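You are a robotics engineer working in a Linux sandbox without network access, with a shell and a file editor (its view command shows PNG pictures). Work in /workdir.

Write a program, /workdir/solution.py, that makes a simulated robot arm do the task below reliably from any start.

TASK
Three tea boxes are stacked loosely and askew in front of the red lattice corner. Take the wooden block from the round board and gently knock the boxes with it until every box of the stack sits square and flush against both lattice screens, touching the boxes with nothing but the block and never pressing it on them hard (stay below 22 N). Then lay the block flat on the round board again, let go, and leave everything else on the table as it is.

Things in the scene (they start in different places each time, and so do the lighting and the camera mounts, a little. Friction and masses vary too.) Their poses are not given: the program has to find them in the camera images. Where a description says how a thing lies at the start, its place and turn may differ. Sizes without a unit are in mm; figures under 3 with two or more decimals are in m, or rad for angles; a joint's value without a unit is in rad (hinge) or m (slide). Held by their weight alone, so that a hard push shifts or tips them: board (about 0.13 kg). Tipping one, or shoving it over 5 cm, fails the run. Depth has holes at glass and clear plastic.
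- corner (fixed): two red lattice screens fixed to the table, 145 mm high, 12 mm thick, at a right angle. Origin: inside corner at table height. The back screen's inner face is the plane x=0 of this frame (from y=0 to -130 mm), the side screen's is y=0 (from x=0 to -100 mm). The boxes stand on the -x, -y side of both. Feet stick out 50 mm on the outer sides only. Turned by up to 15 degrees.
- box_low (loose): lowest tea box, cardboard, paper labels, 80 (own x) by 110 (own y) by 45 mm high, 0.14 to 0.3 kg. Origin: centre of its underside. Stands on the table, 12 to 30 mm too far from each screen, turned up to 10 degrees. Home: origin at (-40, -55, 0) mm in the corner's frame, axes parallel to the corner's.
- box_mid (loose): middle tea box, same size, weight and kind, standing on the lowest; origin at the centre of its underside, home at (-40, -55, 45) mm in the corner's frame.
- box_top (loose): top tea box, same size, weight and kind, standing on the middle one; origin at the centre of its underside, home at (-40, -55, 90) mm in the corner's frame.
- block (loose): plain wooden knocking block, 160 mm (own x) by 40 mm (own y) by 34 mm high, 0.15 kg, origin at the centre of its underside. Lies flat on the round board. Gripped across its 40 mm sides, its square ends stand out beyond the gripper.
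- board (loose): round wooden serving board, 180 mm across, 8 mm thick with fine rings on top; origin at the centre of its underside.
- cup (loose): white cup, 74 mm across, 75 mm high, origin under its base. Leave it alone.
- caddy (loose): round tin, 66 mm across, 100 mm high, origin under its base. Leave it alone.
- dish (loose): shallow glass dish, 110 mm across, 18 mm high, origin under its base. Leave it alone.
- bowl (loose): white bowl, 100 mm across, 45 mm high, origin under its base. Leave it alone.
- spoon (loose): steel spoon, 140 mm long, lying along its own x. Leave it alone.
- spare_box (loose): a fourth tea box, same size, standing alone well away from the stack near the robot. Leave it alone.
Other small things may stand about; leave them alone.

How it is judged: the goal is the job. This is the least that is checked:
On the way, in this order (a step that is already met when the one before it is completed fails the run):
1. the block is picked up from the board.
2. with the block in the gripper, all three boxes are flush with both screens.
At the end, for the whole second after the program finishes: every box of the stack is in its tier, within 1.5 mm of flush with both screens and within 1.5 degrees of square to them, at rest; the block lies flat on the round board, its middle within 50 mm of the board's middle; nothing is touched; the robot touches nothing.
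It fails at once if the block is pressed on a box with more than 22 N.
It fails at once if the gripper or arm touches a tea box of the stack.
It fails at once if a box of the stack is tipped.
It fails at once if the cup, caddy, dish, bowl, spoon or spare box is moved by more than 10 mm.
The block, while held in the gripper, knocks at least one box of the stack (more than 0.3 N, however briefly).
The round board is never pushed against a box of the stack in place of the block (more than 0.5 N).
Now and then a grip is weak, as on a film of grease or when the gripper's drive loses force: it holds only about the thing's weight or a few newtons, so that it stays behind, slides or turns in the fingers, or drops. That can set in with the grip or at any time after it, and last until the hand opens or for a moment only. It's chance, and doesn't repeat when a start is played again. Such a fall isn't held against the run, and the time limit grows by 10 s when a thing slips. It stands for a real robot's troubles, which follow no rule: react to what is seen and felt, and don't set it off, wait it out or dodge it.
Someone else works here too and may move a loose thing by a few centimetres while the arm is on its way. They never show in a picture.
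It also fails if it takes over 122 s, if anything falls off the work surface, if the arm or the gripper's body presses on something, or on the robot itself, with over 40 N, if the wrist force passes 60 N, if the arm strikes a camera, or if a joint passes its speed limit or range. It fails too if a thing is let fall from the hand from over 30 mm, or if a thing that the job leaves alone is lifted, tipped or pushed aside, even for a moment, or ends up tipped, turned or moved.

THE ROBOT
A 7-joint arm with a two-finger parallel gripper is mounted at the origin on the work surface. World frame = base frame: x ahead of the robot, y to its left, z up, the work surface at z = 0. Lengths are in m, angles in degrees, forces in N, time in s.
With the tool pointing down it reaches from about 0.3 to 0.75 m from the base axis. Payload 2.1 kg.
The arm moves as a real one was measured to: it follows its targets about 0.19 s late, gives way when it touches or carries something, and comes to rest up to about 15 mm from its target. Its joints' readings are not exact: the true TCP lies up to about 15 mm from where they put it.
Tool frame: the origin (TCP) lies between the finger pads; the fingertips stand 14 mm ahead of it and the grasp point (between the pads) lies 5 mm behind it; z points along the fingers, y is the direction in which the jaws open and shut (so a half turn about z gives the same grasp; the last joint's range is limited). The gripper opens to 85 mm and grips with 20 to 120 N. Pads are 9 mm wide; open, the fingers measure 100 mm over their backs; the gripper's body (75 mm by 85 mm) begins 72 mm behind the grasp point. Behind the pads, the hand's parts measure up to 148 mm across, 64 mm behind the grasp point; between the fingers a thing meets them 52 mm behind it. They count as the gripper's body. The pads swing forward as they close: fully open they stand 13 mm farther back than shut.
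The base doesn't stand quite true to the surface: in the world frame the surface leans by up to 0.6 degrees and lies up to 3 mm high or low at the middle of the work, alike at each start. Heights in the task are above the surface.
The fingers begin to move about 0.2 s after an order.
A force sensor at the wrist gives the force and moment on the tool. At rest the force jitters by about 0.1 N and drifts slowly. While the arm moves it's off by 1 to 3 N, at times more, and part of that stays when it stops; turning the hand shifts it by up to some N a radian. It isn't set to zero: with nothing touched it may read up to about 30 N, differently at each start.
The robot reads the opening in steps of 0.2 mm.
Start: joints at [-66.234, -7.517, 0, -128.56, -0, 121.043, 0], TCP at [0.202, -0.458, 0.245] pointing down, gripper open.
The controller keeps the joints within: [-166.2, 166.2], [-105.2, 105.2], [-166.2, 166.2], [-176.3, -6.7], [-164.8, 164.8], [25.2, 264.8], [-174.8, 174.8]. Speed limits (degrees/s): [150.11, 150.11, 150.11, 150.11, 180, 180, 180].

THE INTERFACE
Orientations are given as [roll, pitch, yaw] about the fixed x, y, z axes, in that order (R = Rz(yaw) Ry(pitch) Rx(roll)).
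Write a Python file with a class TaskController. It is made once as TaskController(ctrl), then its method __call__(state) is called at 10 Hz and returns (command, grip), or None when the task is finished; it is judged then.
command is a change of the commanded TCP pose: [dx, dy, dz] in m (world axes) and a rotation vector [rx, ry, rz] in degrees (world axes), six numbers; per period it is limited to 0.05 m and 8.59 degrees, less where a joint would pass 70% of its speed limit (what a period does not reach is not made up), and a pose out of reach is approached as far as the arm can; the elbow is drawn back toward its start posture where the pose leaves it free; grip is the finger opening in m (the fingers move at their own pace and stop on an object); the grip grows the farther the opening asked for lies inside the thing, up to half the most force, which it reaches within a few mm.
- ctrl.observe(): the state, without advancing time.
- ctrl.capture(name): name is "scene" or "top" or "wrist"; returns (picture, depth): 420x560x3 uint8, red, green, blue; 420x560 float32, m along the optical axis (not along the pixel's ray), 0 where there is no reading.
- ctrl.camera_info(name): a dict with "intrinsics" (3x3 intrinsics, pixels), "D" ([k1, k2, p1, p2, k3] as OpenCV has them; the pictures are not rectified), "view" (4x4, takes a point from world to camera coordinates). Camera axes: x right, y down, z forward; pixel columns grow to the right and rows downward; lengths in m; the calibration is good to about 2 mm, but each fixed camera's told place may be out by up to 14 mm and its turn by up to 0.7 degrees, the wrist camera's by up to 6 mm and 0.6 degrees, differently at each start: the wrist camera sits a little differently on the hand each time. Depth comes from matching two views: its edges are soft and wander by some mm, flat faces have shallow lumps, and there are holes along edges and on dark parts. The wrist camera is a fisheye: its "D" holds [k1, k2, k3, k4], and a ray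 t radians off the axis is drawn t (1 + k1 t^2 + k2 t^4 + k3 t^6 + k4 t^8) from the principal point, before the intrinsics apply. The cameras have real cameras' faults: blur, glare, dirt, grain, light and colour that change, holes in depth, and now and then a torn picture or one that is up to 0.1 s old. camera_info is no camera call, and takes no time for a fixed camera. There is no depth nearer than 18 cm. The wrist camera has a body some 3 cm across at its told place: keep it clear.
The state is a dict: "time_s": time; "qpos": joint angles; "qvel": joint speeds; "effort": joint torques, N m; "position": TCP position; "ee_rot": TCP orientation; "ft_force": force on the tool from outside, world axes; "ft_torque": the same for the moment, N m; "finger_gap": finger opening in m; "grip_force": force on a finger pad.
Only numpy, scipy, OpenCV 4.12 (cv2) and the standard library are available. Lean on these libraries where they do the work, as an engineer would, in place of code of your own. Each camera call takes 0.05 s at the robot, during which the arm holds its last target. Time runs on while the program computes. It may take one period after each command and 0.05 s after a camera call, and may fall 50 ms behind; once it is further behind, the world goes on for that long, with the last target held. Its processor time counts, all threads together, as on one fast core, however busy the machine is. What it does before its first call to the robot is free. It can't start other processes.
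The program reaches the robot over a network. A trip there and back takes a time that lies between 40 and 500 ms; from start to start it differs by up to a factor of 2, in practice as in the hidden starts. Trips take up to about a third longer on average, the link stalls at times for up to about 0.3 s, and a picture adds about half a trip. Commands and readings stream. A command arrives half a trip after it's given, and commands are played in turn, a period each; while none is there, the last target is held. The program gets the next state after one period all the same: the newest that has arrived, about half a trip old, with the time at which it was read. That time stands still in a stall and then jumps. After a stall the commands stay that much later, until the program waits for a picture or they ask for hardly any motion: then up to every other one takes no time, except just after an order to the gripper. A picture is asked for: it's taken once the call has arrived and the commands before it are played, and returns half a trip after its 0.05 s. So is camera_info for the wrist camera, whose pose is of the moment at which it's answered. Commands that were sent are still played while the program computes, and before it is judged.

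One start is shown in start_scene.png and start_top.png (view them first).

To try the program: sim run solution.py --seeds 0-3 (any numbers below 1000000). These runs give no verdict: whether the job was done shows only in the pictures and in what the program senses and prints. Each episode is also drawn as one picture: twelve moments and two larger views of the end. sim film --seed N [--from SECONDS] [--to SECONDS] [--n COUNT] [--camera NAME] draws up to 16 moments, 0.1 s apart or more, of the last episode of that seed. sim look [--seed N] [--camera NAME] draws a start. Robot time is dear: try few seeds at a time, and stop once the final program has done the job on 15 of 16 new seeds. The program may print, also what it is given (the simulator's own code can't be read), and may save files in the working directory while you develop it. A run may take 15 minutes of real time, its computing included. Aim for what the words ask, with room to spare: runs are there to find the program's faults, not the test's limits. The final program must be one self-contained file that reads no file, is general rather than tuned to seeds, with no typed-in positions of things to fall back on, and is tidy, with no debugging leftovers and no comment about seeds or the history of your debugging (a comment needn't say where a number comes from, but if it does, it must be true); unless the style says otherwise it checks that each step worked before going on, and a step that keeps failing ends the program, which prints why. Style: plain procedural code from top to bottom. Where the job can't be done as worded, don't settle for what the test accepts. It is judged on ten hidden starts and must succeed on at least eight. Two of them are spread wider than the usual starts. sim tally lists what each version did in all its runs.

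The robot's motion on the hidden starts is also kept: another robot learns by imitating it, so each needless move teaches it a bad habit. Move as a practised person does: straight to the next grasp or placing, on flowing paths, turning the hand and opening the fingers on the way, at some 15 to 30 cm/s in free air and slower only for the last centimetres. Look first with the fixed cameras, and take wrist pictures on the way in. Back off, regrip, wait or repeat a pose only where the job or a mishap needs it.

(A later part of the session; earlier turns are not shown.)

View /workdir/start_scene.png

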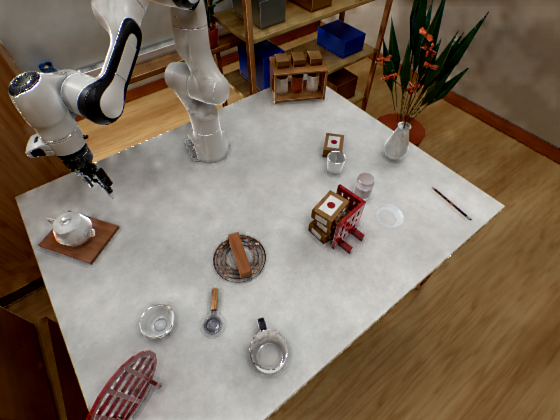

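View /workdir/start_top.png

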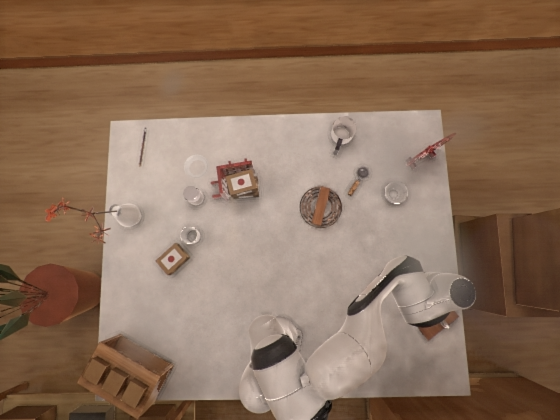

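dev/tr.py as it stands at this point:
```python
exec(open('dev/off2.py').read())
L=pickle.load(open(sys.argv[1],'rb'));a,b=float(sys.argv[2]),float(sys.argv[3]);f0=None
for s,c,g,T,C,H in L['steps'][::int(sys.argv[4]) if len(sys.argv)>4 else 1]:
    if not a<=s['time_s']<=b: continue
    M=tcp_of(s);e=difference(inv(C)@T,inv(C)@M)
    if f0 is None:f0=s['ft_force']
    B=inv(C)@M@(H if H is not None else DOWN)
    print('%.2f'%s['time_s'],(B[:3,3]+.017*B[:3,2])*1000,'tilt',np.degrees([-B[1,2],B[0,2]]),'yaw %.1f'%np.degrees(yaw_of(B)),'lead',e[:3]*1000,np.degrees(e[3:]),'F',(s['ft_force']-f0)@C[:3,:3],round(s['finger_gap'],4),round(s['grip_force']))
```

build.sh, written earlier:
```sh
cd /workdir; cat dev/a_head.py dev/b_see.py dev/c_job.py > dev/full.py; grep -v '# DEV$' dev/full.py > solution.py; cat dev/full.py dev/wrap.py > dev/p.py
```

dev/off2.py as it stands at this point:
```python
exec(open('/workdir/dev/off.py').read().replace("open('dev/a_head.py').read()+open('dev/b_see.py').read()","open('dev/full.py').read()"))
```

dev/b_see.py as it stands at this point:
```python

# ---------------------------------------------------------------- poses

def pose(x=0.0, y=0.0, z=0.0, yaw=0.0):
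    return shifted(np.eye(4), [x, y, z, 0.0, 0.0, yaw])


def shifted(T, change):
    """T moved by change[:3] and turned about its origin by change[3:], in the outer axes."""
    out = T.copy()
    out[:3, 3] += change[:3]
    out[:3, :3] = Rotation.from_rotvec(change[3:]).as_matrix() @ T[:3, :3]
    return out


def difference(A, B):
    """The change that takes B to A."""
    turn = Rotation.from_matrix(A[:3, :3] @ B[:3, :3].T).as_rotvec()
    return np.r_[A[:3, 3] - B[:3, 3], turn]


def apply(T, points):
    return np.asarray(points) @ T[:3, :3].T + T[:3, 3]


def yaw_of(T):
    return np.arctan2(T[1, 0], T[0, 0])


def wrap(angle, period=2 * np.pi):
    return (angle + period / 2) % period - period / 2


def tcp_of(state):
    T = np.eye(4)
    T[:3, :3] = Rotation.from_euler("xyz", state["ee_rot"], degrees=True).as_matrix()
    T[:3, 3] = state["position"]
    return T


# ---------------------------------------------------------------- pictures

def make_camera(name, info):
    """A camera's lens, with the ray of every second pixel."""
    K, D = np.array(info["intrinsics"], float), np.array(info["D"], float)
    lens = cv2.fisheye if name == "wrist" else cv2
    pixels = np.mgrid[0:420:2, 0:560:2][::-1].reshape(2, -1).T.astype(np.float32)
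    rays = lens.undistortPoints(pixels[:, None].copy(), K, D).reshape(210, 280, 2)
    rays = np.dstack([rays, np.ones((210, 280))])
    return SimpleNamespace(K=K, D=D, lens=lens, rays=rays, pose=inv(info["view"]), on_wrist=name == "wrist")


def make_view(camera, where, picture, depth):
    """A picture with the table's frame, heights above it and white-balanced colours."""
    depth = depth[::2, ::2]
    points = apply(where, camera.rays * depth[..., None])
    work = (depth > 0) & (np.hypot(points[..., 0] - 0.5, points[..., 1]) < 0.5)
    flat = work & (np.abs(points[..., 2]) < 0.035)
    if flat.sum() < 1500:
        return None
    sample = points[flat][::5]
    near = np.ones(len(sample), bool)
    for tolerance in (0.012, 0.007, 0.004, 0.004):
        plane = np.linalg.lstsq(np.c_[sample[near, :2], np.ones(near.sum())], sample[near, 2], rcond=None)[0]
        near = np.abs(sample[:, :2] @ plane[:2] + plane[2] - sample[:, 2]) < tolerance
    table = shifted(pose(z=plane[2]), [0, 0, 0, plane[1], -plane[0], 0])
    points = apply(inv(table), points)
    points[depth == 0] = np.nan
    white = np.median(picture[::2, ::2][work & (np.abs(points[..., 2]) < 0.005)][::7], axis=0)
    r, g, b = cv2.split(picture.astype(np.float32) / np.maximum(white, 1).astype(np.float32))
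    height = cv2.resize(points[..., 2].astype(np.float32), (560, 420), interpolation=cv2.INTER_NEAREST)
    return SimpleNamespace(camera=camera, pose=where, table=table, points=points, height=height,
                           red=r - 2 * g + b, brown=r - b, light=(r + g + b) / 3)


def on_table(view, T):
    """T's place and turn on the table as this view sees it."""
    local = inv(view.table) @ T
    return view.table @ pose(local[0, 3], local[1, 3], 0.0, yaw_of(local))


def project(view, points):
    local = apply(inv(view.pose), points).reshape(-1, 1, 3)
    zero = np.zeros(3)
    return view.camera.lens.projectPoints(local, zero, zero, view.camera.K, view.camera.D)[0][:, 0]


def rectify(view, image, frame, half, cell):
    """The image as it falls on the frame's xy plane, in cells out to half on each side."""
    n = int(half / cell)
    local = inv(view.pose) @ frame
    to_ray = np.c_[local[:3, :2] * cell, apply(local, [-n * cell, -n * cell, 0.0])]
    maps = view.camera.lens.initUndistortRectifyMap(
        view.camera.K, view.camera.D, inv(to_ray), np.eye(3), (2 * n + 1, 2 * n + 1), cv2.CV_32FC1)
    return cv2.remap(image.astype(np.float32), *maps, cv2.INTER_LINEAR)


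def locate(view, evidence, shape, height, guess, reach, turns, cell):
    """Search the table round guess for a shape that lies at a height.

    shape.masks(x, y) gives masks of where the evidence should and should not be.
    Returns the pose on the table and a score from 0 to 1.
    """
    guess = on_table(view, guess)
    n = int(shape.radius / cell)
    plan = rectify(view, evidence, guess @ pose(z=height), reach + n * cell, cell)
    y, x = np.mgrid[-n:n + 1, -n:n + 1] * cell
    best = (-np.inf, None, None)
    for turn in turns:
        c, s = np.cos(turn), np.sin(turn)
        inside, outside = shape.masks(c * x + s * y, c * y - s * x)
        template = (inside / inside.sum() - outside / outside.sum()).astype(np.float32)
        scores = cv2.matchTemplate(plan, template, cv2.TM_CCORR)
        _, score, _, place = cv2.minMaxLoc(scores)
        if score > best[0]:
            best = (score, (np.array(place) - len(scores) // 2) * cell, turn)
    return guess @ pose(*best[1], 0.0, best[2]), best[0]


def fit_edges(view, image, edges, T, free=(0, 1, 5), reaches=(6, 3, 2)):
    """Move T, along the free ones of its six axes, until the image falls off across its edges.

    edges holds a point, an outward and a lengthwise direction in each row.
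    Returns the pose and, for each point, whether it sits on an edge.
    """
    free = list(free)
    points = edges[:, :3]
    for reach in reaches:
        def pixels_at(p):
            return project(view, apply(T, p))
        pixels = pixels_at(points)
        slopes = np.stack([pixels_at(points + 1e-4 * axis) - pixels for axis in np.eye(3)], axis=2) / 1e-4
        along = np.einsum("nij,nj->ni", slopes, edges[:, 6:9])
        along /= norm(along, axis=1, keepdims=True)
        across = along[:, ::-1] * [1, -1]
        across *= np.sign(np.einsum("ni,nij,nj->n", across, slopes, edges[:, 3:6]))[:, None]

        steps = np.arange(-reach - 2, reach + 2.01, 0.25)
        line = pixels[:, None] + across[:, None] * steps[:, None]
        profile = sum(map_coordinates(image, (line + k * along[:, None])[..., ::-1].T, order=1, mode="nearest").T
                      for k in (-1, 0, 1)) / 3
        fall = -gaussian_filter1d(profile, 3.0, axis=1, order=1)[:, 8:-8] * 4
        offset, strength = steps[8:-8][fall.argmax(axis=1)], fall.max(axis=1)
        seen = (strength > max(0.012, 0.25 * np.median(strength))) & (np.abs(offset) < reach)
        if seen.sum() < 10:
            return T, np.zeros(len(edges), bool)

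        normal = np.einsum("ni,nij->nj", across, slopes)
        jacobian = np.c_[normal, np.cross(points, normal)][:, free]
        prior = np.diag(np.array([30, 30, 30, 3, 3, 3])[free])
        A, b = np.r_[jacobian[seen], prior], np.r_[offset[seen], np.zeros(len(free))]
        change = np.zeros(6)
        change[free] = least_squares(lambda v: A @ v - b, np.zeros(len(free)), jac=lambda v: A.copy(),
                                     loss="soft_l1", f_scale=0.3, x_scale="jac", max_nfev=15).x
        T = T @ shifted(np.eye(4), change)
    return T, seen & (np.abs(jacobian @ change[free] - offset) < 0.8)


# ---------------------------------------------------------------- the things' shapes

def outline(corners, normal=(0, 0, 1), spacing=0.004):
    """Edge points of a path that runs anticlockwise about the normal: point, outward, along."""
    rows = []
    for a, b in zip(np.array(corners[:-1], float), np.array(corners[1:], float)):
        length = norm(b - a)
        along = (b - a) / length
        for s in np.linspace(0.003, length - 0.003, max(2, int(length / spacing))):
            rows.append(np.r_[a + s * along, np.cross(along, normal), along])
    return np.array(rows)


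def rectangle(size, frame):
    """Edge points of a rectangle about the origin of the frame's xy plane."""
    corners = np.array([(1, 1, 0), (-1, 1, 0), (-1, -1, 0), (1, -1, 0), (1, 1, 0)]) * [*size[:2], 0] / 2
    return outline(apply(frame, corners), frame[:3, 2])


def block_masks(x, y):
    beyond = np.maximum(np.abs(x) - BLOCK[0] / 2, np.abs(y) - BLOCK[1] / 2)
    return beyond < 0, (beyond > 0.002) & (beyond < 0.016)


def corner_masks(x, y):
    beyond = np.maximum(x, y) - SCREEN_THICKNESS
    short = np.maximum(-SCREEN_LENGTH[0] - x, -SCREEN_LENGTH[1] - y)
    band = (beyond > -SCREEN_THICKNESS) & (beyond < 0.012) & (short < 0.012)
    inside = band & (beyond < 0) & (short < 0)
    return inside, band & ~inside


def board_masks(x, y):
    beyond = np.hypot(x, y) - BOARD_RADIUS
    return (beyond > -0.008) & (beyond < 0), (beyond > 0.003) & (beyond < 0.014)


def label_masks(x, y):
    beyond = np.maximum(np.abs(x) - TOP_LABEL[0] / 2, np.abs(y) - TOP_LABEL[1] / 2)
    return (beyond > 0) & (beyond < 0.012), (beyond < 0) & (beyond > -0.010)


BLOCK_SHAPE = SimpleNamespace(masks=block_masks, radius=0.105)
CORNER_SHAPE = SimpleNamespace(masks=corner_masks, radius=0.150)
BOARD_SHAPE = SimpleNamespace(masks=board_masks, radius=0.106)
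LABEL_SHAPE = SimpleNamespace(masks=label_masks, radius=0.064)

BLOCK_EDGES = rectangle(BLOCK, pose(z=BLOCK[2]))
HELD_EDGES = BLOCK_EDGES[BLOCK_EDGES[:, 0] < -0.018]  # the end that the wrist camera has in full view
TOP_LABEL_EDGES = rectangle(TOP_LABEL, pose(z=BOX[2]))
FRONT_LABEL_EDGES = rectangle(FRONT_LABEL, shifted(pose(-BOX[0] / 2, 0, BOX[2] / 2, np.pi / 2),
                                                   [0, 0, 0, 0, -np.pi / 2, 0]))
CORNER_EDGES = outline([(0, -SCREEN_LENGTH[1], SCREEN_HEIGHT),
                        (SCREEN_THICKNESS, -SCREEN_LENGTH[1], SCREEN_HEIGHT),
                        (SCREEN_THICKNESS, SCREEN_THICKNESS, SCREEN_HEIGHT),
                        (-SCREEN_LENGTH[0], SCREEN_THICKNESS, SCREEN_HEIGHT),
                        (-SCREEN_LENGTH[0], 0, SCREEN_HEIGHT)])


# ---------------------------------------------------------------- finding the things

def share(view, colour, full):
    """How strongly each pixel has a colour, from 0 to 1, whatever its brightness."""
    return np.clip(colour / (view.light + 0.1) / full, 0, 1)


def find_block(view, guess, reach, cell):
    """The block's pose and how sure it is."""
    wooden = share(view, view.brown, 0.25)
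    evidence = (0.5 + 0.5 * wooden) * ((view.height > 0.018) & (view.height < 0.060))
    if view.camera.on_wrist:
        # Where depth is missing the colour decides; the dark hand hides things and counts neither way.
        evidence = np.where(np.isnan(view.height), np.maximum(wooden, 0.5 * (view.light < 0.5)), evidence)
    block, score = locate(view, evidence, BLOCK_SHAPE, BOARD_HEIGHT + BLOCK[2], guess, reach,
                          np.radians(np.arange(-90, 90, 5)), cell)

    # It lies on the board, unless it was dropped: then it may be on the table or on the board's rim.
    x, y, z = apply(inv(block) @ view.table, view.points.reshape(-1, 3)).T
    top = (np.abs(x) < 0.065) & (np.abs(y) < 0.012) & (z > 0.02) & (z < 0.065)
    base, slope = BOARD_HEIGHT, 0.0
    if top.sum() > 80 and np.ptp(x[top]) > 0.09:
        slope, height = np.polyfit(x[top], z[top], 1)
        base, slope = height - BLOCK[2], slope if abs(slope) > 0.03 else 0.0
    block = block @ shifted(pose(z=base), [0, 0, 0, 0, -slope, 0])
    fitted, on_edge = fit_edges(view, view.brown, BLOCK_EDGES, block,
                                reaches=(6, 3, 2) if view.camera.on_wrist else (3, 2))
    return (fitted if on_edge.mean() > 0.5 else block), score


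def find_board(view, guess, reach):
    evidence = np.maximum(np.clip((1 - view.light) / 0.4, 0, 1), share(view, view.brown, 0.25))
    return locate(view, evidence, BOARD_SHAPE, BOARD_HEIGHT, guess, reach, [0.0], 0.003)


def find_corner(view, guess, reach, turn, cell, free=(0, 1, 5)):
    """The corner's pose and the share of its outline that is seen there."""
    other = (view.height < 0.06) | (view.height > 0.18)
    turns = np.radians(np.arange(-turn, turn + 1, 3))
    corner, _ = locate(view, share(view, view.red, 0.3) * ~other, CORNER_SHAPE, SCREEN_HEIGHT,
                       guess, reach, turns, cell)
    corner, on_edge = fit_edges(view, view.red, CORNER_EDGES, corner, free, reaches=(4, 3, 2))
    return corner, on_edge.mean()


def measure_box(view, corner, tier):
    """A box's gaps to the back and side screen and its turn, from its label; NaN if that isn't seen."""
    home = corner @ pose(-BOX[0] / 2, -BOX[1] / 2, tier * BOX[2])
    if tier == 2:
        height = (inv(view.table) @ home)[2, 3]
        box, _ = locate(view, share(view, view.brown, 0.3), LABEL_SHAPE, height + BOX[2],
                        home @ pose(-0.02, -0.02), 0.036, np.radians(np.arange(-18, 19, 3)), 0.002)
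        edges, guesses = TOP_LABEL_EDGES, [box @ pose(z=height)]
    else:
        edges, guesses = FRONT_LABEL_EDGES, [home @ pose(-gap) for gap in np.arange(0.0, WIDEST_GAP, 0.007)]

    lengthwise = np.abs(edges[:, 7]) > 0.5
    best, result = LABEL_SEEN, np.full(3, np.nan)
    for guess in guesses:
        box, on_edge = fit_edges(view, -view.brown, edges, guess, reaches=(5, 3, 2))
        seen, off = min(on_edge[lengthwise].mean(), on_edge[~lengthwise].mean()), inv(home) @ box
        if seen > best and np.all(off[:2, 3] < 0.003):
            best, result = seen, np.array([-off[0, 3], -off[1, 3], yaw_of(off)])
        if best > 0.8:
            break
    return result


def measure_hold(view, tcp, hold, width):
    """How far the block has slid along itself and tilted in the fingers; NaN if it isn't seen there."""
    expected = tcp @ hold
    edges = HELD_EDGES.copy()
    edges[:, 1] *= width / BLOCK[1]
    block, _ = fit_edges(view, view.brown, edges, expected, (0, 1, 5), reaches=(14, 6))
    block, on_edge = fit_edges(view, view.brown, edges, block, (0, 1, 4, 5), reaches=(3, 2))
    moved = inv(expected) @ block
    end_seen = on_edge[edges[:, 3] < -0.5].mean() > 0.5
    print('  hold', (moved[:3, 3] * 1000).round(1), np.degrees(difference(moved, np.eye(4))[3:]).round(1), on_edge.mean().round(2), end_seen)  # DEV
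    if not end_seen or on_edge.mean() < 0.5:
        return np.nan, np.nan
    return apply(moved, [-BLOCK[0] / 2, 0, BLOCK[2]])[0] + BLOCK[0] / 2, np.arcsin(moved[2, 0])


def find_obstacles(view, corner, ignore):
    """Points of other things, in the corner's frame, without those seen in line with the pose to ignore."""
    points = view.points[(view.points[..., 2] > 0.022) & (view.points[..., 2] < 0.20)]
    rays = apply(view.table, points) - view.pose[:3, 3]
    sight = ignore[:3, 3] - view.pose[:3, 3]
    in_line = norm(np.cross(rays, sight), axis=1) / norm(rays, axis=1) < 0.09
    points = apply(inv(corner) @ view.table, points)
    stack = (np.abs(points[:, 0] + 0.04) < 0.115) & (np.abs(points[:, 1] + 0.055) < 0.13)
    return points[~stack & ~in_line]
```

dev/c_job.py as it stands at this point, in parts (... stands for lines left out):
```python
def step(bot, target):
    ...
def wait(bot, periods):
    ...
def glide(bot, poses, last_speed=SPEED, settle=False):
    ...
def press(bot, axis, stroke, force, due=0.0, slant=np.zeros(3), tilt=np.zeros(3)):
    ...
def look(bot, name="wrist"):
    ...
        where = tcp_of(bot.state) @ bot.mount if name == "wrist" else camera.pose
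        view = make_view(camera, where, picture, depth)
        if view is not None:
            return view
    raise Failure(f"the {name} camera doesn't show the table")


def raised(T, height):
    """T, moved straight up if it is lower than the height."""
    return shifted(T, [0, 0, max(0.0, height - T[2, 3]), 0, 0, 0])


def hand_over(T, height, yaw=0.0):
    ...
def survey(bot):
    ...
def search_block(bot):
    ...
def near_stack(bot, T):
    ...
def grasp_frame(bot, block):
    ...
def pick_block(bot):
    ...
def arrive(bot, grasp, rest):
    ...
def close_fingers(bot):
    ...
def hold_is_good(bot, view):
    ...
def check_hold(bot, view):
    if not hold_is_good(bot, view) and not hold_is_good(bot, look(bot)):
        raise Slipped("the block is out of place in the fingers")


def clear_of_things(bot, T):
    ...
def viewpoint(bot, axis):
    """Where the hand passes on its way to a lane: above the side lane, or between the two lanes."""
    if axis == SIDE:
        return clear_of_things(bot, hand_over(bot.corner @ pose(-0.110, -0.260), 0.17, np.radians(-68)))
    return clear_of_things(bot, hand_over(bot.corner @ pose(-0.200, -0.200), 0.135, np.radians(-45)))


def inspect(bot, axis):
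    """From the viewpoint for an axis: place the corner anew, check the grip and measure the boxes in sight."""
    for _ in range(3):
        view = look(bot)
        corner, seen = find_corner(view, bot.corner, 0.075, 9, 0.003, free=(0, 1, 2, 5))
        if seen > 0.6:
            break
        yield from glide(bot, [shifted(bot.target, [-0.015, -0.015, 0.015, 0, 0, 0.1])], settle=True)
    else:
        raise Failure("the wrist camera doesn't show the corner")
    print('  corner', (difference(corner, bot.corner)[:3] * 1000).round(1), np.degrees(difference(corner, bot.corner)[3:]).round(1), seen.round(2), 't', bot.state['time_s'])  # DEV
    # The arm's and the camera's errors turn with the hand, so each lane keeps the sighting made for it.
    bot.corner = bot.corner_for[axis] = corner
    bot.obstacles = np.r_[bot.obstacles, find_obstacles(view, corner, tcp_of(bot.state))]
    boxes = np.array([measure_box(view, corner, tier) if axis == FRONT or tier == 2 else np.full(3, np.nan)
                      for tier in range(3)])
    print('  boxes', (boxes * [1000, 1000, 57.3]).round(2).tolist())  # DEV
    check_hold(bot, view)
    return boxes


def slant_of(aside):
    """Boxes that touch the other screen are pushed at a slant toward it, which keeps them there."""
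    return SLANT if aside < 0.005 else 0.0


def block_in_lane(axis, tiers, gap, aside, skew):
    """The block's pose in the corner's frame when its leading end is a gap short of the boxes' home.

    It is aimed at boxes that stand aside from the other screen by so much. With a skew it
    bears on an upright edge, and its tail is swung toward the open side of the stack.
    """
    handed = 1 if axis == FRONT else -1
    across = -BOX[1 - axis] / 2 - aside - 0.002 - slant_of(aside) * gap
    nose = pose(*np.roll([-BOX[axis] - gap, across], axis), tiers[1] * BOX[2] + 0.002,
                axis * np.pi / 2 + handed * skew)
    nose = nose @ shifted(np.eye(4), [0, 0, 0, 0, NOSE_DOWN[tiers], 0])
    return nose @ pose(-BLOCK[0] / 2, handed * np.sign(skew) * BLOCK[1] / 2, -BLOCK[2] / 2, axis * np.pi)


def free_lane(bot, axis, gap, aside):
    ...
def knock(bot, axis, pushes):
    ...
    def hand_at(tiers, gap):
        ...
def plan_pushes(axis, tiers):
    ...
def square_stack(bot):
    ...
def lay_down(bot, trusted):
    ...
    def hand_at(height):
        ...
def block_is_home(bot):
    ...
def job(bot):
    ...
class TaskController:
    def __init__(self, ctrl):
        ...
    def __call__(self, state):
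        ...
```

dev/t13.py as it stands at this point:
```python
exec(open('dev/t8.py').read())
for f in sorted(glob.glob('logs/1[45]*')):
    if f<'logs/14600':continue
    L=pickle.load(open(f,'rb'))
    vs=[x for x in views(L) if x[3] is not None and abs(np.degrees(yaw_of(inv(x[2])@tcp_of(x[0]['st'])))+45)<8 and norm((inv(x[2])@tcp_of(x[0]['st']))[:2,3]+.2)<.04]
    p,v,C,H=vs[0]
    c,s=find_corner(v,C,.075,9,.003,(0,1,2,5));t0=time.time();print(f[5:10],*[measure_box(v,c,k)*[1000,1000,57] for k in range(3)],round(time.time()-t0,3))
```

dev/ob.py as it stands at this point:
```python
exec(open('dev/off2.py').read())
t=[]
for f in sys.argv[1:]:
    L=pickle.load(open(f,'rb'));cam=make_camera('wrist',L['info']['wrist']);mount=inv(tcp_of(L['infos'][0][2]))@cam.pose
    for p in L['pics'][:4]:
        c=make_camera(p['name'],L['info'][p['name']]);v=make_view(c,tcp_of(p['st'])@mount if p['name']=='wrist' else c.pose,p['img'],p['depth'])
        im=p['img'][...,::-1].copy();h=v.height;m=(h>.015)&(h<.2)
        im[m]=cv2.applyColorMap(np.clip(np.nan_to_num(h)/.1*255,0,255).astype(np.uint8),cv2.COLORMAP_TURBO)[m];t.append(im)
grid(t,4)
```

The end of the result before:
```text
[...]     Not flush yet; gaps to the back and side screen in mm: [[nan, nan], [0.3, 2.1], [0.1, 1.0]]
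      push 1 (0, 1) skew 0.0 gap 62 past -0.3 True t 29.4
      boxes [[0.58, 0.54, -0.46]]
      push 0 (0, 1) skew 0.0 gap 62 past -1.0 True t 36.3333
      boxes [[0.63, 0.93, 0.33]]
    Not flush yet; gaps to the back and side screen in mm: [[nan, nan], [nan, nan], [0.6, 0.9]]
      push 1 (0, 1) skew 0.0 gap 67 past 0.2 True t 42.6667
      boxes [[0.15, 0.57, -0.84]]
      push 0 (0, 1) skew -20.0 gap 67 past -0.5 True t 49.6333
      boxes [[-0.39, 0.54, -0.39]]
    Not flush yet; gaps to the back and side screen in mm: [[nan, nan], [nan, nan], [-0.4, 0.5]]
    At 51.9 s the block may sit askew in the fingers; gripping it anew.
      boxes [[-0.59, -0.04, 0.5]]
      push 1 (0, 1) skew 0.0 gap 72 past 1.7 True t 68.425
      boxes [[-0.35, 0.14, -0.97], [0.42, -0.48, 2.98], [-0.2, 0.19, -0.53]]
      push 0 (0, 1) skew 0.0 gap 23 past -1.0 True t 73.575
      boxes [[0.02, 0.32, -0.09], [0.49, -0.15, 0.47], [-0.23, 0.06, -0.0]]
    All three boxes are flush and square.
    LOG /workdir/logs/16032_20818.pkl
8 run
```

```bash
cd /workdir; for a in "15941_19257 18.3 20.4" "15941_19257 21.6 23.4" "15939_19260 17.5 19.4" "15939_19260 20.5 22.2" "15944_19259 19.3 21.5"; do set -- $a; python3 dev/tr.py logs/$1.pkl $2 $3 2 | cut -c1-150; echo; done; grep hold dev/o.txt | head -32; cat > dev/t14.py <<'E'
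exec(open('dev/t8.py').read())
L=pickle.load(open(sys.argv[1],'rb'));t=[]
for i,(p,v,C,H) in enumerate(views(L)):
    if i in (3,4,5):
        c,s=find_corner(v,C,.075,9,.003,(0,1,2,5));items=[(c@pose(-.04,-.055,k*.045),FRONT_LABEL_EDGES) for k in range(2)]
        t.append(draw(v,p['img'],items,apply(c,[-.06,-.06,.08]),60,5));t.append(draw(v,np.dstack([np.clip(v.brown*500+60,0,255).astype(np.uint8)]*3),[],apply(c,[-.06,-.06,.08]),60,5))
grid(t[::2]+t[1::2],3)
E
python3 dev/t14.py logs/16032_20818.pkl
```

View /workdir/dev/a.png

```text
18.47 [-187.6  -58.5   50.5] tilt [ 0.6 -1.5] yaw -1.3 lead [27.8 -2.3 -1.5] [-1.  -0.1  1.3] F [0. 0. 0.] 0.0378 63
18.67 [-179.2  -58.    49.6] tilt [ 0.5 -1.8] yaw -1.0 lead [27.  -1.9 -1.4] [-1.  -0.1  1.2] F [-1.8  0.1  1.9] 0.0378 63
18.87 [-173.5  -57.9   47.7] tilt [ 0.4 -1.8] yaw -0.8 lead [30.3 -1.4  0.1] [-0.9 -0.3  1.1] F [-2.6 -0.5  1.6] 0.0378 63
19.07 [-166.2  -58.    47. ] tilt [ 0.3 -1.9] yaw -0.7 lead [30.5 -0.1  0.6] [-0.9 -0.1  1. ] F [-2.3 -1.   1.6] 0.0378 63
19.27 [-159.8  -57.8   46.1] tilt [ 0.2 -1.8] yaw -0.5 lead [30.5  0.9  1.4] [-0.8 -0.4  0.9] F [-4.4 -0.9  1.7] 0.0378 63
19.47 [-153.9  -57.6   45.6] tilt [ 0.1 -1.6] yaw -0.3 lead [27.2  2.   1.9] [-0.7 -0.9  0.7] F [-5.3 -1.2  2.3] 0.0378 63
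19.66 [-152.4  -57.4   44.8] tilt [ 0. -1.] yaw -0.1 lead [30.5  2.2  2.8] [-0.6 -2.   0.5] F [-8.  -1.1  3.9] 0.0378 63
19.87 [-152.2  -57.4   44.3] tilt [-0.1 -0.7] yaw -0.0 lead [30.5  2.3  3.5] [-0.5 -2.6  0.4] F [-9.1 -1.3  3.9] 0.0378 63
20.07 [-151.9  -57.7   44.4] tilt [-0.3 -0.6] yaw 0.0 lead [18.7  1.2  3.7] [-0.2 -2.5  0.3] F [-11.3  -1.    4.9] 0.0378 63
20.27 [-151.9  -57.8   44.3] tilt [-0.4 -0.5] yaw 0.1 lead [-15.6  -2.9   8.2] [ 0.2 -1.5  0.1] F [-10.9  -0.8   5.3] 0.0378 63

21.67 [-177.3  -63.5   92.3] tilt [-1.  -0.3] yaw 0.2 lead [24.8  9.   3.5] [ 1.4  0.5 -0.2] F [0. 0. 0.] 0.0378 63
21.87 [-170.9  -61.2   93.8] tilt [-0.9 -0.4] yaw 0.3 lead [27.5  8.3  1.5] [ 1.4  0.7 -0.4] F [ 0.5 -0.5 -0.3] 0.0378 63
22.07 [-162.3  -58.8   93.9] tilt [-0.7 -0.4] yaw 0.5 lead [23.9  7.6  0.9] [ 1.4  0.9 -0.6] F [ 0.5 -0.2 -0.1] 0.0378 63
22.26 [-153.9  -56.8   93.4] tilt [-0.6 -0.3] yaw 0.6 lead [16.2  5.9  1. ] [ 1.3  0.8 -0.8] F [ 0.2 -0.1 -0.6] 0.0378 63
22.46 [-152.4  -55.9   91.8] tilt [-0.3  0.7] yaw 0.5 lead [23.7  6.9  2.5] [ 1.1 -1.  -0.8] F [-4.  -0.3  1.5] 0.0378 63
22.67 [-152.5  -55.7   91.6] tilt [-0.2  1.1] yaw 0.4 lead [30.5  6.9  2.7] [ 1.  -1.9 -0.8] F [-5.6 -0.4  1.9] 0.0378 63
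22.87 [-152.3  -55.5   91.3] tilt [-0.1  1.1] yaw 0.3 lead [30.5  6.7  2.9] [ 1.  -2.6 -0.8] F [-8.5 -1.1  3. ] 0.0378 63
23.07 [-152.1  -55.5   91.3] tilt [-0.1  1.4] yaw 0.3 lead [19.1  4.3  3.5] [ 0.8 -2.6 -0.6] F [-11.9  -1.2   4.3] 0.0378 63
23.27 [-152.2  -55.4   91.3] tilt [-0.   1.5] yaw 0.2 lead [-14.1  -8.8   6.8] [ 0.2 -1.8 -2.3] F [-11.8  -1.3   3.7] 0.0378 63

17.66 [-180.8  -58.3   49.9] tilt [ 0.7 -1.1] yaw -1.6 lead [27.7 -0.3 -0.1] [-0.9 -0.5  1.6] F [0. 0. 0.] 0.0376 62
17.85 [-172.6  -57.1   50.5] tilt [ 0.6 -1.5] yaw -1.5 lead [28.5 -0.5 -1.4] [-1.  -0.1  1.6] F [-0.8 -0.   0.1] 0.0376 62
18.06 [-164.8  -56.3   49.3] tilt [ 0.6 -1.8] yaw -1.3 lead [26.9 -0.2 -0.8] [-1.  -0.1  1.6] F [-2.1 -0.5  0.5] 0.0376 62
18.16 [-161.8  -56.    48.3] tilt [ 0.6 -1.7] yaw -1.2 lead [25.2 -0.  -0.1] [-1.1 -0.2  1.6] F [-2.5 -0.7  0.5] 0.0376 62
18.46 [-155.5  -55.3   46. ] tilt [ 0.4 -1.2] yaw -1.0 lead [27.5  0.2  2.1] [-1.  -1.4  1.4] F [-6.  -0.7  1.6] 0.0376 62
18.66 [-155.4  -55.    44.7] tilt [ 0.3 -0.9] yaw -0.9 lead [30.5 -0.4  3.5] [-0.9 -1.9  1.4] F [-6.5 -0.7  2.3] 0.0376 62
18.85 [-155.   -55.2   44.5] tilt [ 0.2 -0.8] yaw -0.8 lead [30.5 -0.5  3.8] [-0.8 -2.8  1.4] F [-9.7 -1.4  3. ] 0.0376 63
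19.06 [-154.8  -55.6   44.2] tilt [ 0.  -0.6] yaw -0.6 lead [18.7 -1.3  4.4] [-0.5 -2.6  1.1] F [-11.4  -0.9   3.9] 0.0376 63
19.26 [-154.8  -55.8   44. ] tilt [-0.1 -0.5] yaw -0.5 lead [-12.2  -4.5  10.7] [-0.1 -1.4  0.7] F [-11.5  -0.7   4.1] 0.0376 63

20.66 [-170.3  -62.    92.9] tilt [-0.9 -0.5] yaw 0.1 lead [25.3  8.7  3.7] [ 1.2  0.8 -0.1] F [0. 0. 0.] 0.0376 62
20.85 [-164.4  -60.5   94.5] tilt [-0.9 -0.5] yaw 0.1 lead [24.2  8.6  1.7] [ 1.3  0.9 -0.1] F [-0.2 -0.1 -0.9] 0.0376 62
21.06 [-155.7  -58.1   94.8] tilt [-0.7 -0.5] yaw 0.2 lead [15.4  6.6  0.9] [ 1.3  1.  -0.2] F [-0.2 -0.  -0.2] 0.0376 62
21.25 [-155.1  -57.3   93.1] tilt [-0.6  0.6] yaw 0.0 lead [23.7  7.8  2.3] [ 1.3 -1.  -0.1] F [-4.6 -0.2  1.5] 0.0376 62
21.46 [-155.1  -56.9   92.1] tilt [-0.5  1. ] yaw -0.1 lead [30.   7.7  3.1] [ 1.3 -1.6  0.1] F [-5.2 -0.4  1.6] 0.0376 62
21.66 [-154.9  -56.7   91.8] tilt [-0.5  1.1] yaw -0.2 lead [30.5  7.6  3.4] [ 1.3 -2.5  0.2] F [-8.8 -1.2  2.6] 0.0376 62
21.86 [-154.8  -56.5   91.4] tilt [-0.5  1.4] yaw -0.2 lead [19.   4.9  4.1] [ 1.1 -2.5  0.2] F [-11.7  -0.8   3.8] 0.0376 63
22.05 [-154.8  -56.2   91. ] tilt [-0.4  1.6] yaw -0.3 lead [-13.   -9.    7.5] [ 0.6 -1.9 -1.9] F [-10.6  -1.3   3. ] 0.0376 63

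19.36 [-204.6  -62.4   48.2] tilt [ 0.7 -0.6] yaw -1.8 lead [29.8 -0.5  2.1] [-0.8 -1.1  1.7] F [0. 0. 0.] 0.0376 62
19.56 [-195.6  -61.6   50.4] tilt [ 0.6 -1.2] yaw -1.6 lead [29.7 -0.2 -0.9] [-0.9 -0.6  1.7] F [-0.1  0.3 -0. ] 0.0376 62
19.75 [-188.1  -60.3   50.4] tilt [ 0.6 -1.6] yaw -1.4 lead [30.5 -0.6 -1.7] [-1.  -0.2  1.7] F [ 0.6 -0.4 -0.5] 0.0376 62
19.95 [-180.7  -60.    49.2] tilt [ 0.6 -1.8] yaw -1.2 lead [30.5  0.1 -1.2] [-1.  -0.4  1.6] F [-1.7 -0.3  0. ] 0.0376 62
20.16 [-174.1  -59.6   47.4] tilt [ 0.5 -1.8] yaw -1.0 lead [30.5  0.7  0.3] [-1.  -0.4  1.5] F [-2.1 -0.9 -0.1] 0.0376 62
20.36 [-165.8  -59.1   46.6] tilt [ 0.4 -1.8] yaw -0.8 lead [30.5  1.7  0.9] [-1.  -0.3  1.4] F [-1.9 -0.5 -0.6] 0.0376 62
20.56 [-159.2  -58.5   45.4] tilt [ 0.3 -2. ] yaw -0.7 lead [28.1  2.4  2.1] [-1.  -0.2  1.3] F [-2.8 -0.4  0.4] 0.0376 63
20.75 [-157.5  -58.1   44.2] tilt [ 0.2 -1.4] yaw -0.6 lead [30.5  2.5  3.5] [-0.9 -1.4  1.2] F [-6.4 -0.9  1.3] 0.0376 63
20.96 [-157.1  -57.7   43.9] tilt [ 0.1 -0.5] yaw -0.4 lead [30.5  2.1  4.1] [-0.8 -2.9  1.1] F [-8.7 -1.6  2.6] 0.0376 63
21.16 [-156.8  -57.5   43.2] tilt [-0.  -0.2] yaw -0.3 lead [18.8  0.4  5.1] [-0.6 -2.9  0.9] F [-10.2  -1.4   3.1] 0.0376 63
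21.36 [-156.8  -57.4   42.9] tilt [-0.1 -0.2] yaw -0.3 lead [-18.4  -4.7   8. ] [-0.1 -1.9  0.5] F [-10.4  -1.4   3.1] 0.0376 63

      hold [-2.2 -1.  -0. ] [-0.  -1.8  0. ] 1.0 True
      hold [ 1.1 -1.  -0. ] [-0.  -2.   0.1] 1.0 True
      hold [ 1.3 -1.1 -0. ] [-0.  -2.4  0.1] 1.0 True
      hold [ 1.  -0.9 -0. ] [-0.  -1.7  0.1] 1.0 True
      hold [ 1.1 -1.3  0. ] [-0.  -2.1 -0. ] 0.9 True
      hold [-2.2  0.3 -0. ] [-0.  -2.8 -0.1] 1.0 True
      hold [ 1.7  0.6 -0. ] [-0.  -3.2  0.4] 1.0 True
      hold [ 1.7  0.8 -0. ] [-0.  -3.2  0.5] 1.0 True
      hold [ 1.8  0.6 -0. ] [-0.  -3.4  0.3] 1.0 True
      hold [ 1.7  0.7 -0. ] [-0.  -3.3  0.4] 1.0 True
      hold [-1.9  1.1 -0. ] [ 0.  -0.4  0.4] 1.0 True
      hold [0.3 1.2 0. ] [ 0.  -0.6  0.4] 1.0 True
      hold [ 0.1  1.2 -0. ] [ 0.  -0.3  0.4] 1.0 True
      hold [0.5 1.2 0. ] [ 0.  -0.9  0.5] 0.98 True
      hold [ 2.5  0.7 -0. ] [ 0.  -2.8  0.4] 1.0 True
      hold [ 1.3  0.6 -0. ] [-0.  -2.5  0.3] 1.0 True
      hold [1.2 0.8 0. ] [-0.  -2.2  0.3] 1.0 True
      hold [ 1.2  0.7 -0. ] [-0.  -2.2  0.2] 1.0 True
      hold [0.2 1.1 0. ] [ 0.  -3.4  1.1] 0.7 False
      hold [ 1.8  0.2 -0. ] [ 0.  -2.8  1.2] 1.0 True
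      hold [ 1.6 -0.2 -0. ] [ 0. -3.  1.] 1.0 True
      hold [1.6 0.2 0. ] [ 0.  -3.   1.2] 0.95 True
      hold [ 1.6  0.2 -0. ] [ 0.  -3.1  1.2] 0.95 True
      hold [ 0.6 -1.5 -0. ] [-0.   1.3  1.2] 1.0 True
      hold [-0.6 -1.6 -0. ] [-0.   0.8  1.1] 1.0 True
      hold [-0.6 -1.6  0. ] [-0.   0.7  1.1] 0.95 True
      hold [-0.9 -1.3  0. ] [-0.   1.   1.4] 0.88 True
      hold [-0.1  3.  -0. ] [-0.  -3.   0.2] 1.0 True
      hold [ 3.4  3.4 -0. ] [ 0.  -3.5  1.4] 1.0 True
      hold [ 3.5  3.3 -0. ] [ 0.  -3.9  1.3] 1.0 True
      hold [ 3.5  3.4 -0. ] [ 0.  -3.7  1.3] 1.0 True
      hold [3.2 3.3 0. ] [ 0.  -3.3  1.3] 0.95 True
```

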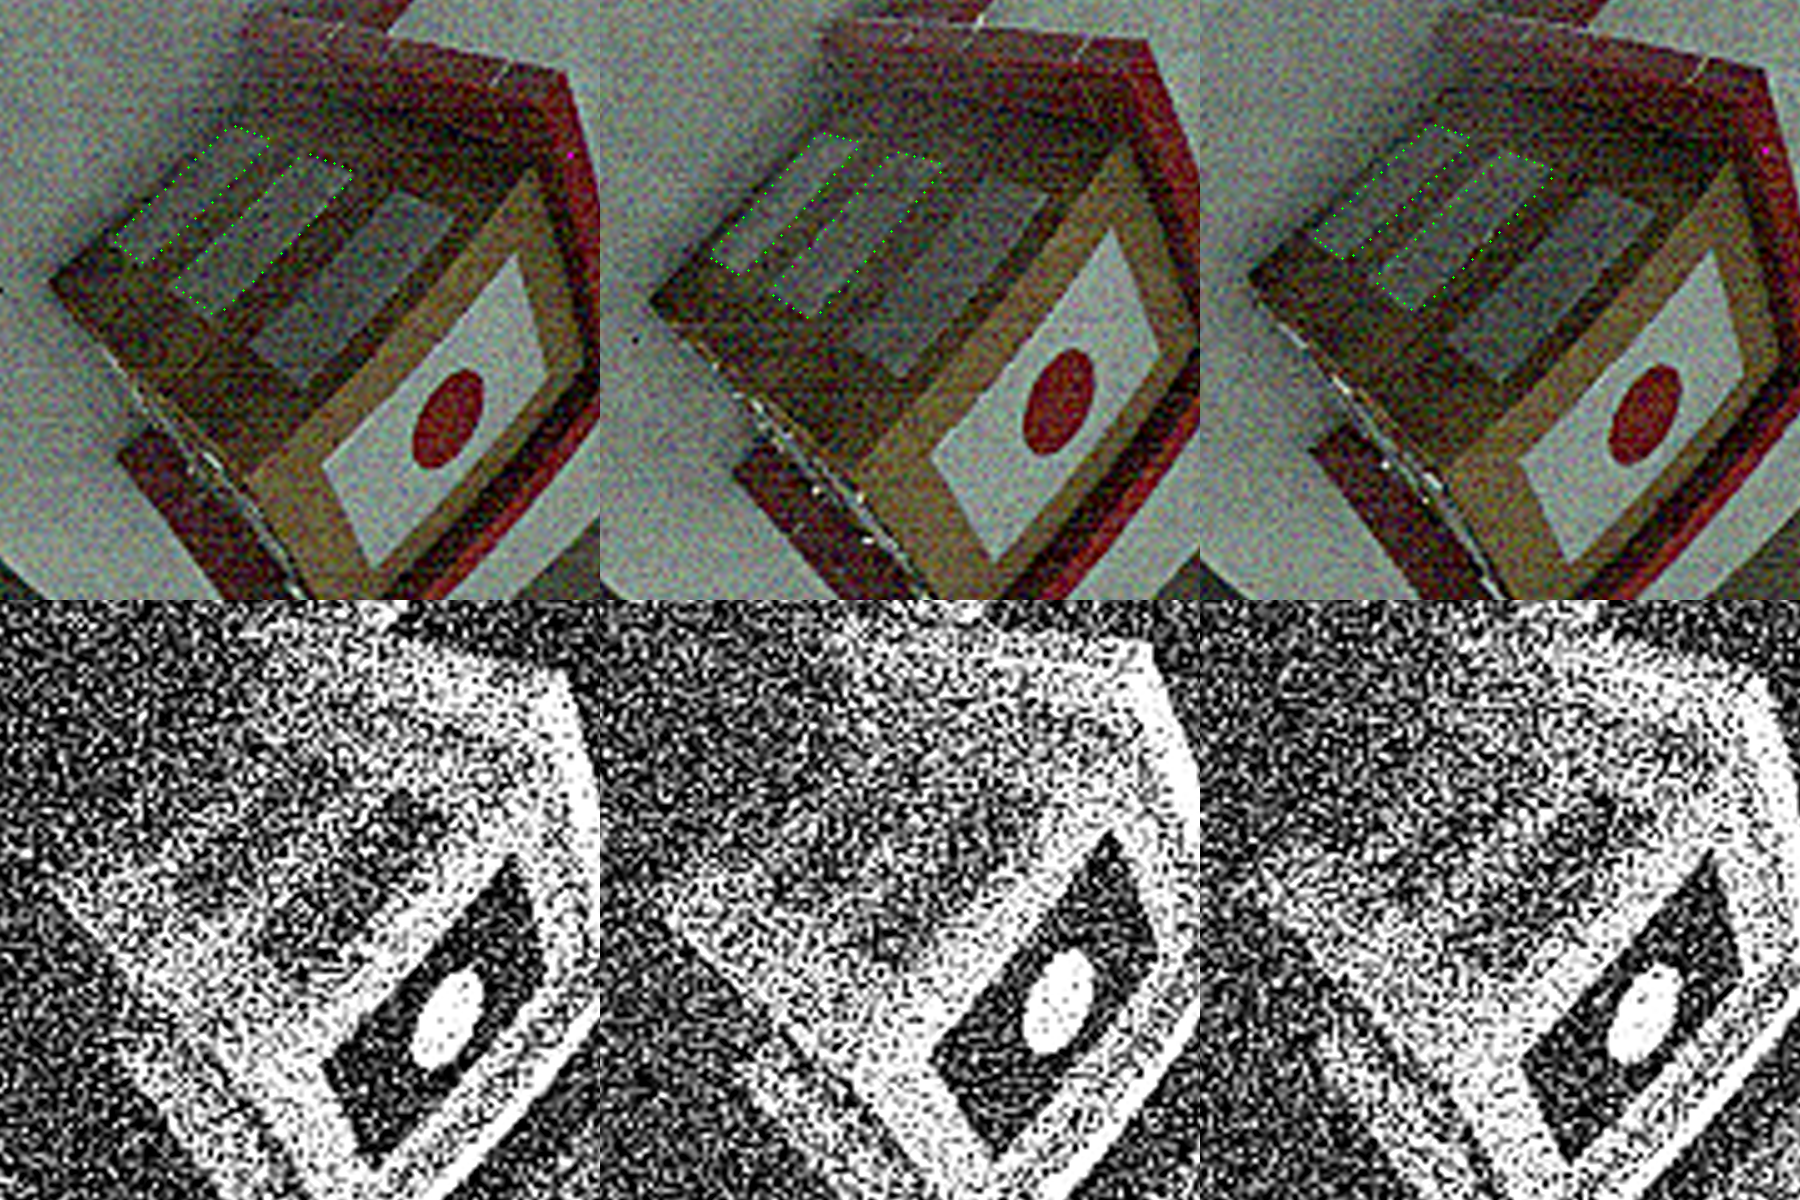

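```bash
cd /workdir; python3 - <<'E'
s=open('dev/b_see.py').read()
s=s.replace("red=r - 2 * g + b, brown=r - b, light=(r + g + b) / 3)","red=r - 2 * g + b, brown=r - b, pale=b + 0.5 * g - 0.3 * r, light=(r + g + b) / 3)")
s=s.replace("fit_edges(view, -view.brown, edges, guess","fit_edges(view, view.pale, edges, guess").replace("for k in (-1, 0, 1)) / 3","for k in (-2, -1, 0, 1, 2)) / 5")
s=s.replace("np.linspace(0.003, length - 0.003","np.linspace(0.004, length - 0.004")
open('dev/b_see.py','w').write(s)
s=open('dev/c_job.py').read()
a=s.index("def look");b=s.index("def raised")
s=s[:a]+'''def look(bot, name="wrist", shots=1):
    """A view from a camera; several shots are averaged against grain. The wrist camera moves with the hand."""
    camera = bot.cameras[name]
    for _ in range(3):
        pictures, depths = zip(*[bot.ctrl.capture(name) for _ in range(shots)])
        bot.state = bot.ctrl.observe()
        where = tcp_of(bot.state) @ bot.mount if camera.on_wrist else camera.pose
        view = make_view(camera, where, np.mean(pictures, axis=0, dtype=np.float32), depths[-1])
        if view is not None:
            return view
    raise Failure(f"the {name} camera doesn't show the table")


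'''+s[b:]
s=s.replace("not hold_is_good(bot, look(bot))","not hold_is_good(bot, look(bot, shots=3))")
a=s.index("def inspect");b=s.index("def slant_of")
s=s[:a]+'''def inspect(bot, axis):
    """From the viewpoint for an axis: place the corner anew, check the grip and measure the boxes in sight."""
    for attempt in range(4):
        view = look(bot, shots=3 if attempt else 1)
        corner, seen = find_corner(view, bot.corner, 0.075, 9, 0.003, free=(0, 1, 2, 5))
        if seen > CORNER_SEEN:
            boxes = np.array([measure_box(view, corner, tier) if axis == FRONT or tier == 2 else np.full(3, np.nan)
                              for tier in range(3)])
            # While pushes are still to come, an overhang may hide a lower label.
            if attempt or np.isfinite(boxes[2] if bot.plan else boxes).all():
                break
        elif attempt:
            yield from glide(bot, [shifted(bot.target, [-0.015, -0.015, 0.015, 0, 0, 0.1])], settle=True)
    else:
        raise Failure("the wrist camera doesn't show the corner")
    print('  corner', (difference(corner, bot.corner)[:3] * 1000).round(1), np.degrees(difference(corner, bot.corner)[3:]).round(1), seen.round(2), 't', bot.state['time_s'])  # DEV
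    print('  boxes', (boxes * [1000, 1000, 57.3]).round(2).tolist(), attempt)  # DEV
    # The arm's and the camera's errors turn with the hand, so each lane keeps the sighting made for it.
    bot.corner = bot.corner_for[axis] = corner
    bot.obstacles = np.r_[bot.obstacles, find_obstacles(view, corner, tcp_of(bot.state))]
    check_hold(bot, view)
    return boxes


'''+s[b:]
s=s.replace('''    nose = pose(*np.roll([-BOX[axis] - gap, across], axis), tiers[1] * BOX[2] + 0.002,
                axis * np.pi / 2 + handed * skew)
''','''    yaw = axis * np.pi / 2 + handed * (skew + TOE_IN * bool(slant_of(aside)))
    nose = pose(*np.roll([-BOX[axis] - gap, across], axis), tiers[1] * BOX[2] + 0.002, yaw)
''').replace("- aside - 0.002 - slant_of(aside) * gap","- aside + slant_of(aside) * (0.008 - gap)")
open('dev/c_job.py','w').write(s)
s=open('dev/a_head.py').read()
import re
s=re.sub(r"SLANT = .*\n","SLANT = 0.33                   # sideways drift per m of a slanted push\nTOE_IN = np.radians(2.0)       # turn of the block toward that side\n",s)
s=re.sub(r"BLOCK_SEEN, .*\n","BLOCK_SEEN, BOARD_SEEN, CORNER_SEEN, LABEL_SEEN = 0.5, 0.25, 0.6, 0.6    # least scores of a sighting\n",s)
open('dev/a_head.py','w').write(s)
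E
sh dev/build.sh; cat > dev/t15.py <<'E'
exec(open('dev/t8.py').read())
R=[]
for f in sorted(glob.glob('logs/1[456]*')):
    if f<'logs/14600':continue
    L=pickle.load(open(f,'rb'))
    if not any('All three' in o for o in L['out']):continue
    vs=[x for x in views(L) if x[3] is not None and abs(np.degrees(yaw_of(inv(x[2])@tcp_of(x[0]['st'])))+45)<8 and norm((inv(x[2])@tcp_of(x[0]['st']))[:2,3]+.2)<.04]
    for p,v,C,H in (vs if '16032' in f else vs[-1:]):
        c,s=find_corner(v,C,.075,9,.003,(0,1,2,5));A=np.array([measure_box(v,c,k)*[1000,1000,57] for k in range(3)]).ravel()
        if '16032' in f or not np.all(A[[0,1,3,4,6,7]]<.9): print(f,round(s,2),A)
    R.append(A)
np.set_printoptions(precision=2);R=np.array(R);print(len(R),np.nanmean(R,0),np.nanstd(R,0))
E
python3 dev/t15.py; python3 dev/t13.py | tail -32 | grep -c nan
```

```text
logs/14762_20167.pkl 0.96 [ 1.   0.5  0.5  0.9  0.1  0.6 -0.1  0.3  0. ]
logs/15646_5059.pkl 0.97 [1.4 0.7 0.7 1.2 0.2 0.4 0.3 0.1 0.1]
logs/15822_12332.pkl 0.96 [ 1.1  0.4  0.4  0.7  0.2  0.4  0.3  0.5 -0. ]
logs/16032_20818.pkl 1.0 [27.3  1.   1.4 24.5  0.8  0.3 25.6  0.1 -0.3]
logs/16032_20818.pkl 1.0 [-0.1  1.   0.1 -0.1  1.4  0.2 -0.4  0.5 -0.4]
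logs/16032_20818.pkl 1.0 [ 0.8  0.4 -0.2  0.9  0.3  0.1  0.1  0.5 -0.6]
logs/16032_20818.pkl 1.0 [1.6 0.7 1.  1.8 0.7 0.9 0.5 0.7 0.4]
logs/16032_20818.pkl 1.0 [ 0.1  0.6 -0.9  0.5  0.4 -0.6 -0.1  0.5 -0.8]
logs/16032_20818.pkl 1.0 [-0.3 -0.1  0.2  0.   0.2  0.8 -0.4  0.5 -0.3]
logs/16032_20818.pkl 1.0 [-0.1  0.1 -0.5  0.3 -0.1  0.6 -0.4  0.2 -0.3]
logs/16032_20818.pkl 1.0 [ 0.2  0.   0.1  0.4  0.1  0.4 -0.3  0.   0. ]
43 [ 0.17  0.19  0.17  0.27  0.13  0.3  -0.31  0.13 -0.2 ] [0.39 0.23 0.36 0.32 0.22 0.27 0.21 0.17 0.18]
5
```

```bash
cd /workdir; python3 - <<'E'
s=open('dev/b_see.py').read()
s=s.replace('''    corner, on_edge = fit_edges(view, view.red, CORNER_EDGES, corner, free, reaches=(4, 3, 2))
    return corner, on_edge.mean()
''','''    if not view.camera.on_wrist:
        corner, on_edge = fit_edges(view, view.red, CORNER_EDGES, corner, reaches=(4, 3, 2))
        return corner, on_edge.mean()
    edges = np.r_[CORNER_EDGES, screen_ends((inv(corner) @ view.pose)[:3, 3])]
    corner, on_edge = fit_edges(view, view.red, edges, corner, (0, 1, 2, 5), reaches=(4, 3, 2))
    return corner, on_edge[:len(CORNER_EDGES)].mean()
''').replace("turn, cell, free=(0, 1, 5)):","turn, cell):")
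s=s.replace('''def block_masks''','''def screen_ends(eye):
    """Edge points of the screens' upright ends that stand out against the table, seen from the stack's side."""
    x, y = -SCREEN_LENGTH
    back = (SCREEN_THICKNESS * (eye[1] < y), y)
    side = (x, SCREEN_THICKNESS * (eye[0] < x))
    return np.r_[outline([(*back, 0.04), (*back, SCREEN_HEIGHT)], normal=(-1, 0, 0)),
                 outline([(*side, SCREEN_HEIGHT), (*side, 0.04)], normal=(0, -1, 0))]


def block_masks''')
s=s.replace('''        across *= np.sign(np.einsum("ni,nij,nj->n", across, slopes, edges[:, 3:6]))[:, None]''','''        across *= np.sign(np.einsum("ni,nij,nj->n", across, slopes, edges[:, 3:6]))[:, None]''')
open('dev/b_see.py','w').write(s)
E
sed -i 's/, 0.003, free=(0, 1, 2, 5))/, 0.003)/' dev/c_job.py; sed -i 's/,.003,(0,1,2,5))/,.003)/' dev/t1[1-5].py; sh dev/build.sh; python3 -c "
exec(open('dev/off2.py').read());print(screen_ends([-.3,-.14])[[0,-1]])"; python3 dev/t15.py
```

```text
[[ 0.  -0.1  0.   0.  -1.   0.   0.   0.   1. ]
 [-0.1  0.   0.  -1.  -0.  -0.   0.   0.  -1. ]]
logs/14631_16605.pkl 1.0 [ 0.6  0.7 -0.6  1.2  0.4  0.6 -0.1  0.1 -0.4]
logs/14762_20167.pkl 0.96 [1.2 0.3 0.7 1.2 0.  0.7 0.2 0.3 0.1]
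logs/14763_20168.pkl 0.96 [ 1.1  0.2  0.6  1.  -0.   0.4  0.3  0.1  0.1]
logs/14769_20169.pkl 0.99 [ 1.   0.4 -0.4  0.9  0.3  0.3  0.2  0.5 -0.2]
logs/14799_21648.pkl 0.96 [0.9 0.3 0.  0.8 0.1 0.7 0.1 0.1 0.1]
logs/14807_22341.pkl 0.99 [ 1.   0.4  0.   0.8  0.3  0.4 -0.1  0.   0.1]
logs/14812_21941.pkl 1.0 [ 1.1  0.2  1.1  1.   0.4 -0.1 -0.1  0.2 -0.1]
logs/14813_21971.pkl 1.0 [0.8 0.2 0.5 1.1 0.3 0.7 0.2 0.2 0. ]
logs/15445_3826.pkl 1.0 [0.8 0.1 0.7 1.2 0.2 0.  0.3 0.1 0. ]
logs/15634_5055.pkl 0.97 [0.7 0.4 0.1 1.1 0.5 1.1 0.1 0.4 0.1]
logs/15646_5059.pkl 0.97 [1.4 0.6 0.7 1.2 0.1 0.5 0.4 0.1 0.1]
logs/15694_6603.pkl 0.96 [ 0.9  0.1  0.3  1.  -0.   0.7  0.3  0.2 -0.1]
logs/15817_12335.pkl 1.0 [ 0.9  0.1  0.6  1.  -0.   0.9  0.1  0.2  0.1]
logs/15822_12332.pkl 0.97 [1.  0.3 0.6 0.7 0.2 0.4 0.3 0.4 0.1]
logs/15849_13143.pkl 0.96 [ 0.9  0.   0.3  1.  -0.   0.4  0.3  0.2 -0. ]
logs/15862_13894.pkl 1.0 [ 0.8  0.4  0.2  0.9  0.3  0.5  0.   0.1 -0.1]
logs/15863_13677.pkl 0.96 [ 0.8  0.1  0.4  0.9 -0.   0.7  0.1  0.2  0.1]
logs/15863_13680.pkl 1.0 [ 0.9  0.1  0.1  1.1  0.   0.3  0.2  0.2 -0.3]
logs/15936_19261.pkl 1.0 [ 0.8  0.1  0.4  1.   0.2  0.5  0.2  0.3 -0.5]
logs/15939_19260.pkl 1.0 [ 0.8  0.5  0.2  1.   0.3  0.6  0.1  0.1 -0.1]
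logs/15974_20463.pkl 1.0 [ 0.9  0.3  0.3  1.   0.1  0.2  0.2  0.1 -0.1]
logs/15977_20549.pkl 1.0 [ 0.7 -0.   1.1  0.5  1.   0.4 -0.4 -0.1 -0.2]
logs/15982_20657.pkl 0.99 [ 1.   0.   0.9  0.9 -0.1  0.7 -0.1  0.1 -0.1]
logs/16032_20818.pkl 1.0 [27.8  1.3  1.4 24.9  1.   0.4 25.9  0.3 -0.1]
logs/16032_20818.pkl 1.0 [ 0.7  1.2  0.2  0.7  1.5  0.3  0.1  0.7 -0.3]
logs/16032_20818.pkl 1.0 [ 1.   0.2 -0.2  1.1  0.1  0.2  0.3  0.3 -0.4]
logs/16032_20818.pkl 1.0 [1.5 0.7 0.9 1.6 0.5 0.8 0.4 0.7 0.4]
logs/16032_20818.pkl 0.97 [ 1.1  0.6 -0.5  1.4  0.3 -0.3  0.4  0.5 -0.7]
logs/16032_20818.pkl 0.97 [ 1.1  0.1  0.6  1.3  0.2  1.2  0.3  0.6 -0.1]
logs/16032_20818.pkl 1.0 [ 0.3  0.3 -0.6  0.6  0.1  0.5 -0.3  0.3 -0.3]
logs/16032_20818.pkl 1.0 [ 0.6  0.1 -0.1  0.8  0.2  0.2 -0.1  0.1 -0.1]
43 [ 0.8   0.23  0.32  0.86  0.15  0.48  0.05  0.17 -0.08] [0.19 0.23 0.34 0.2  0.22 0.23 0.19 0.13 0.16]
```

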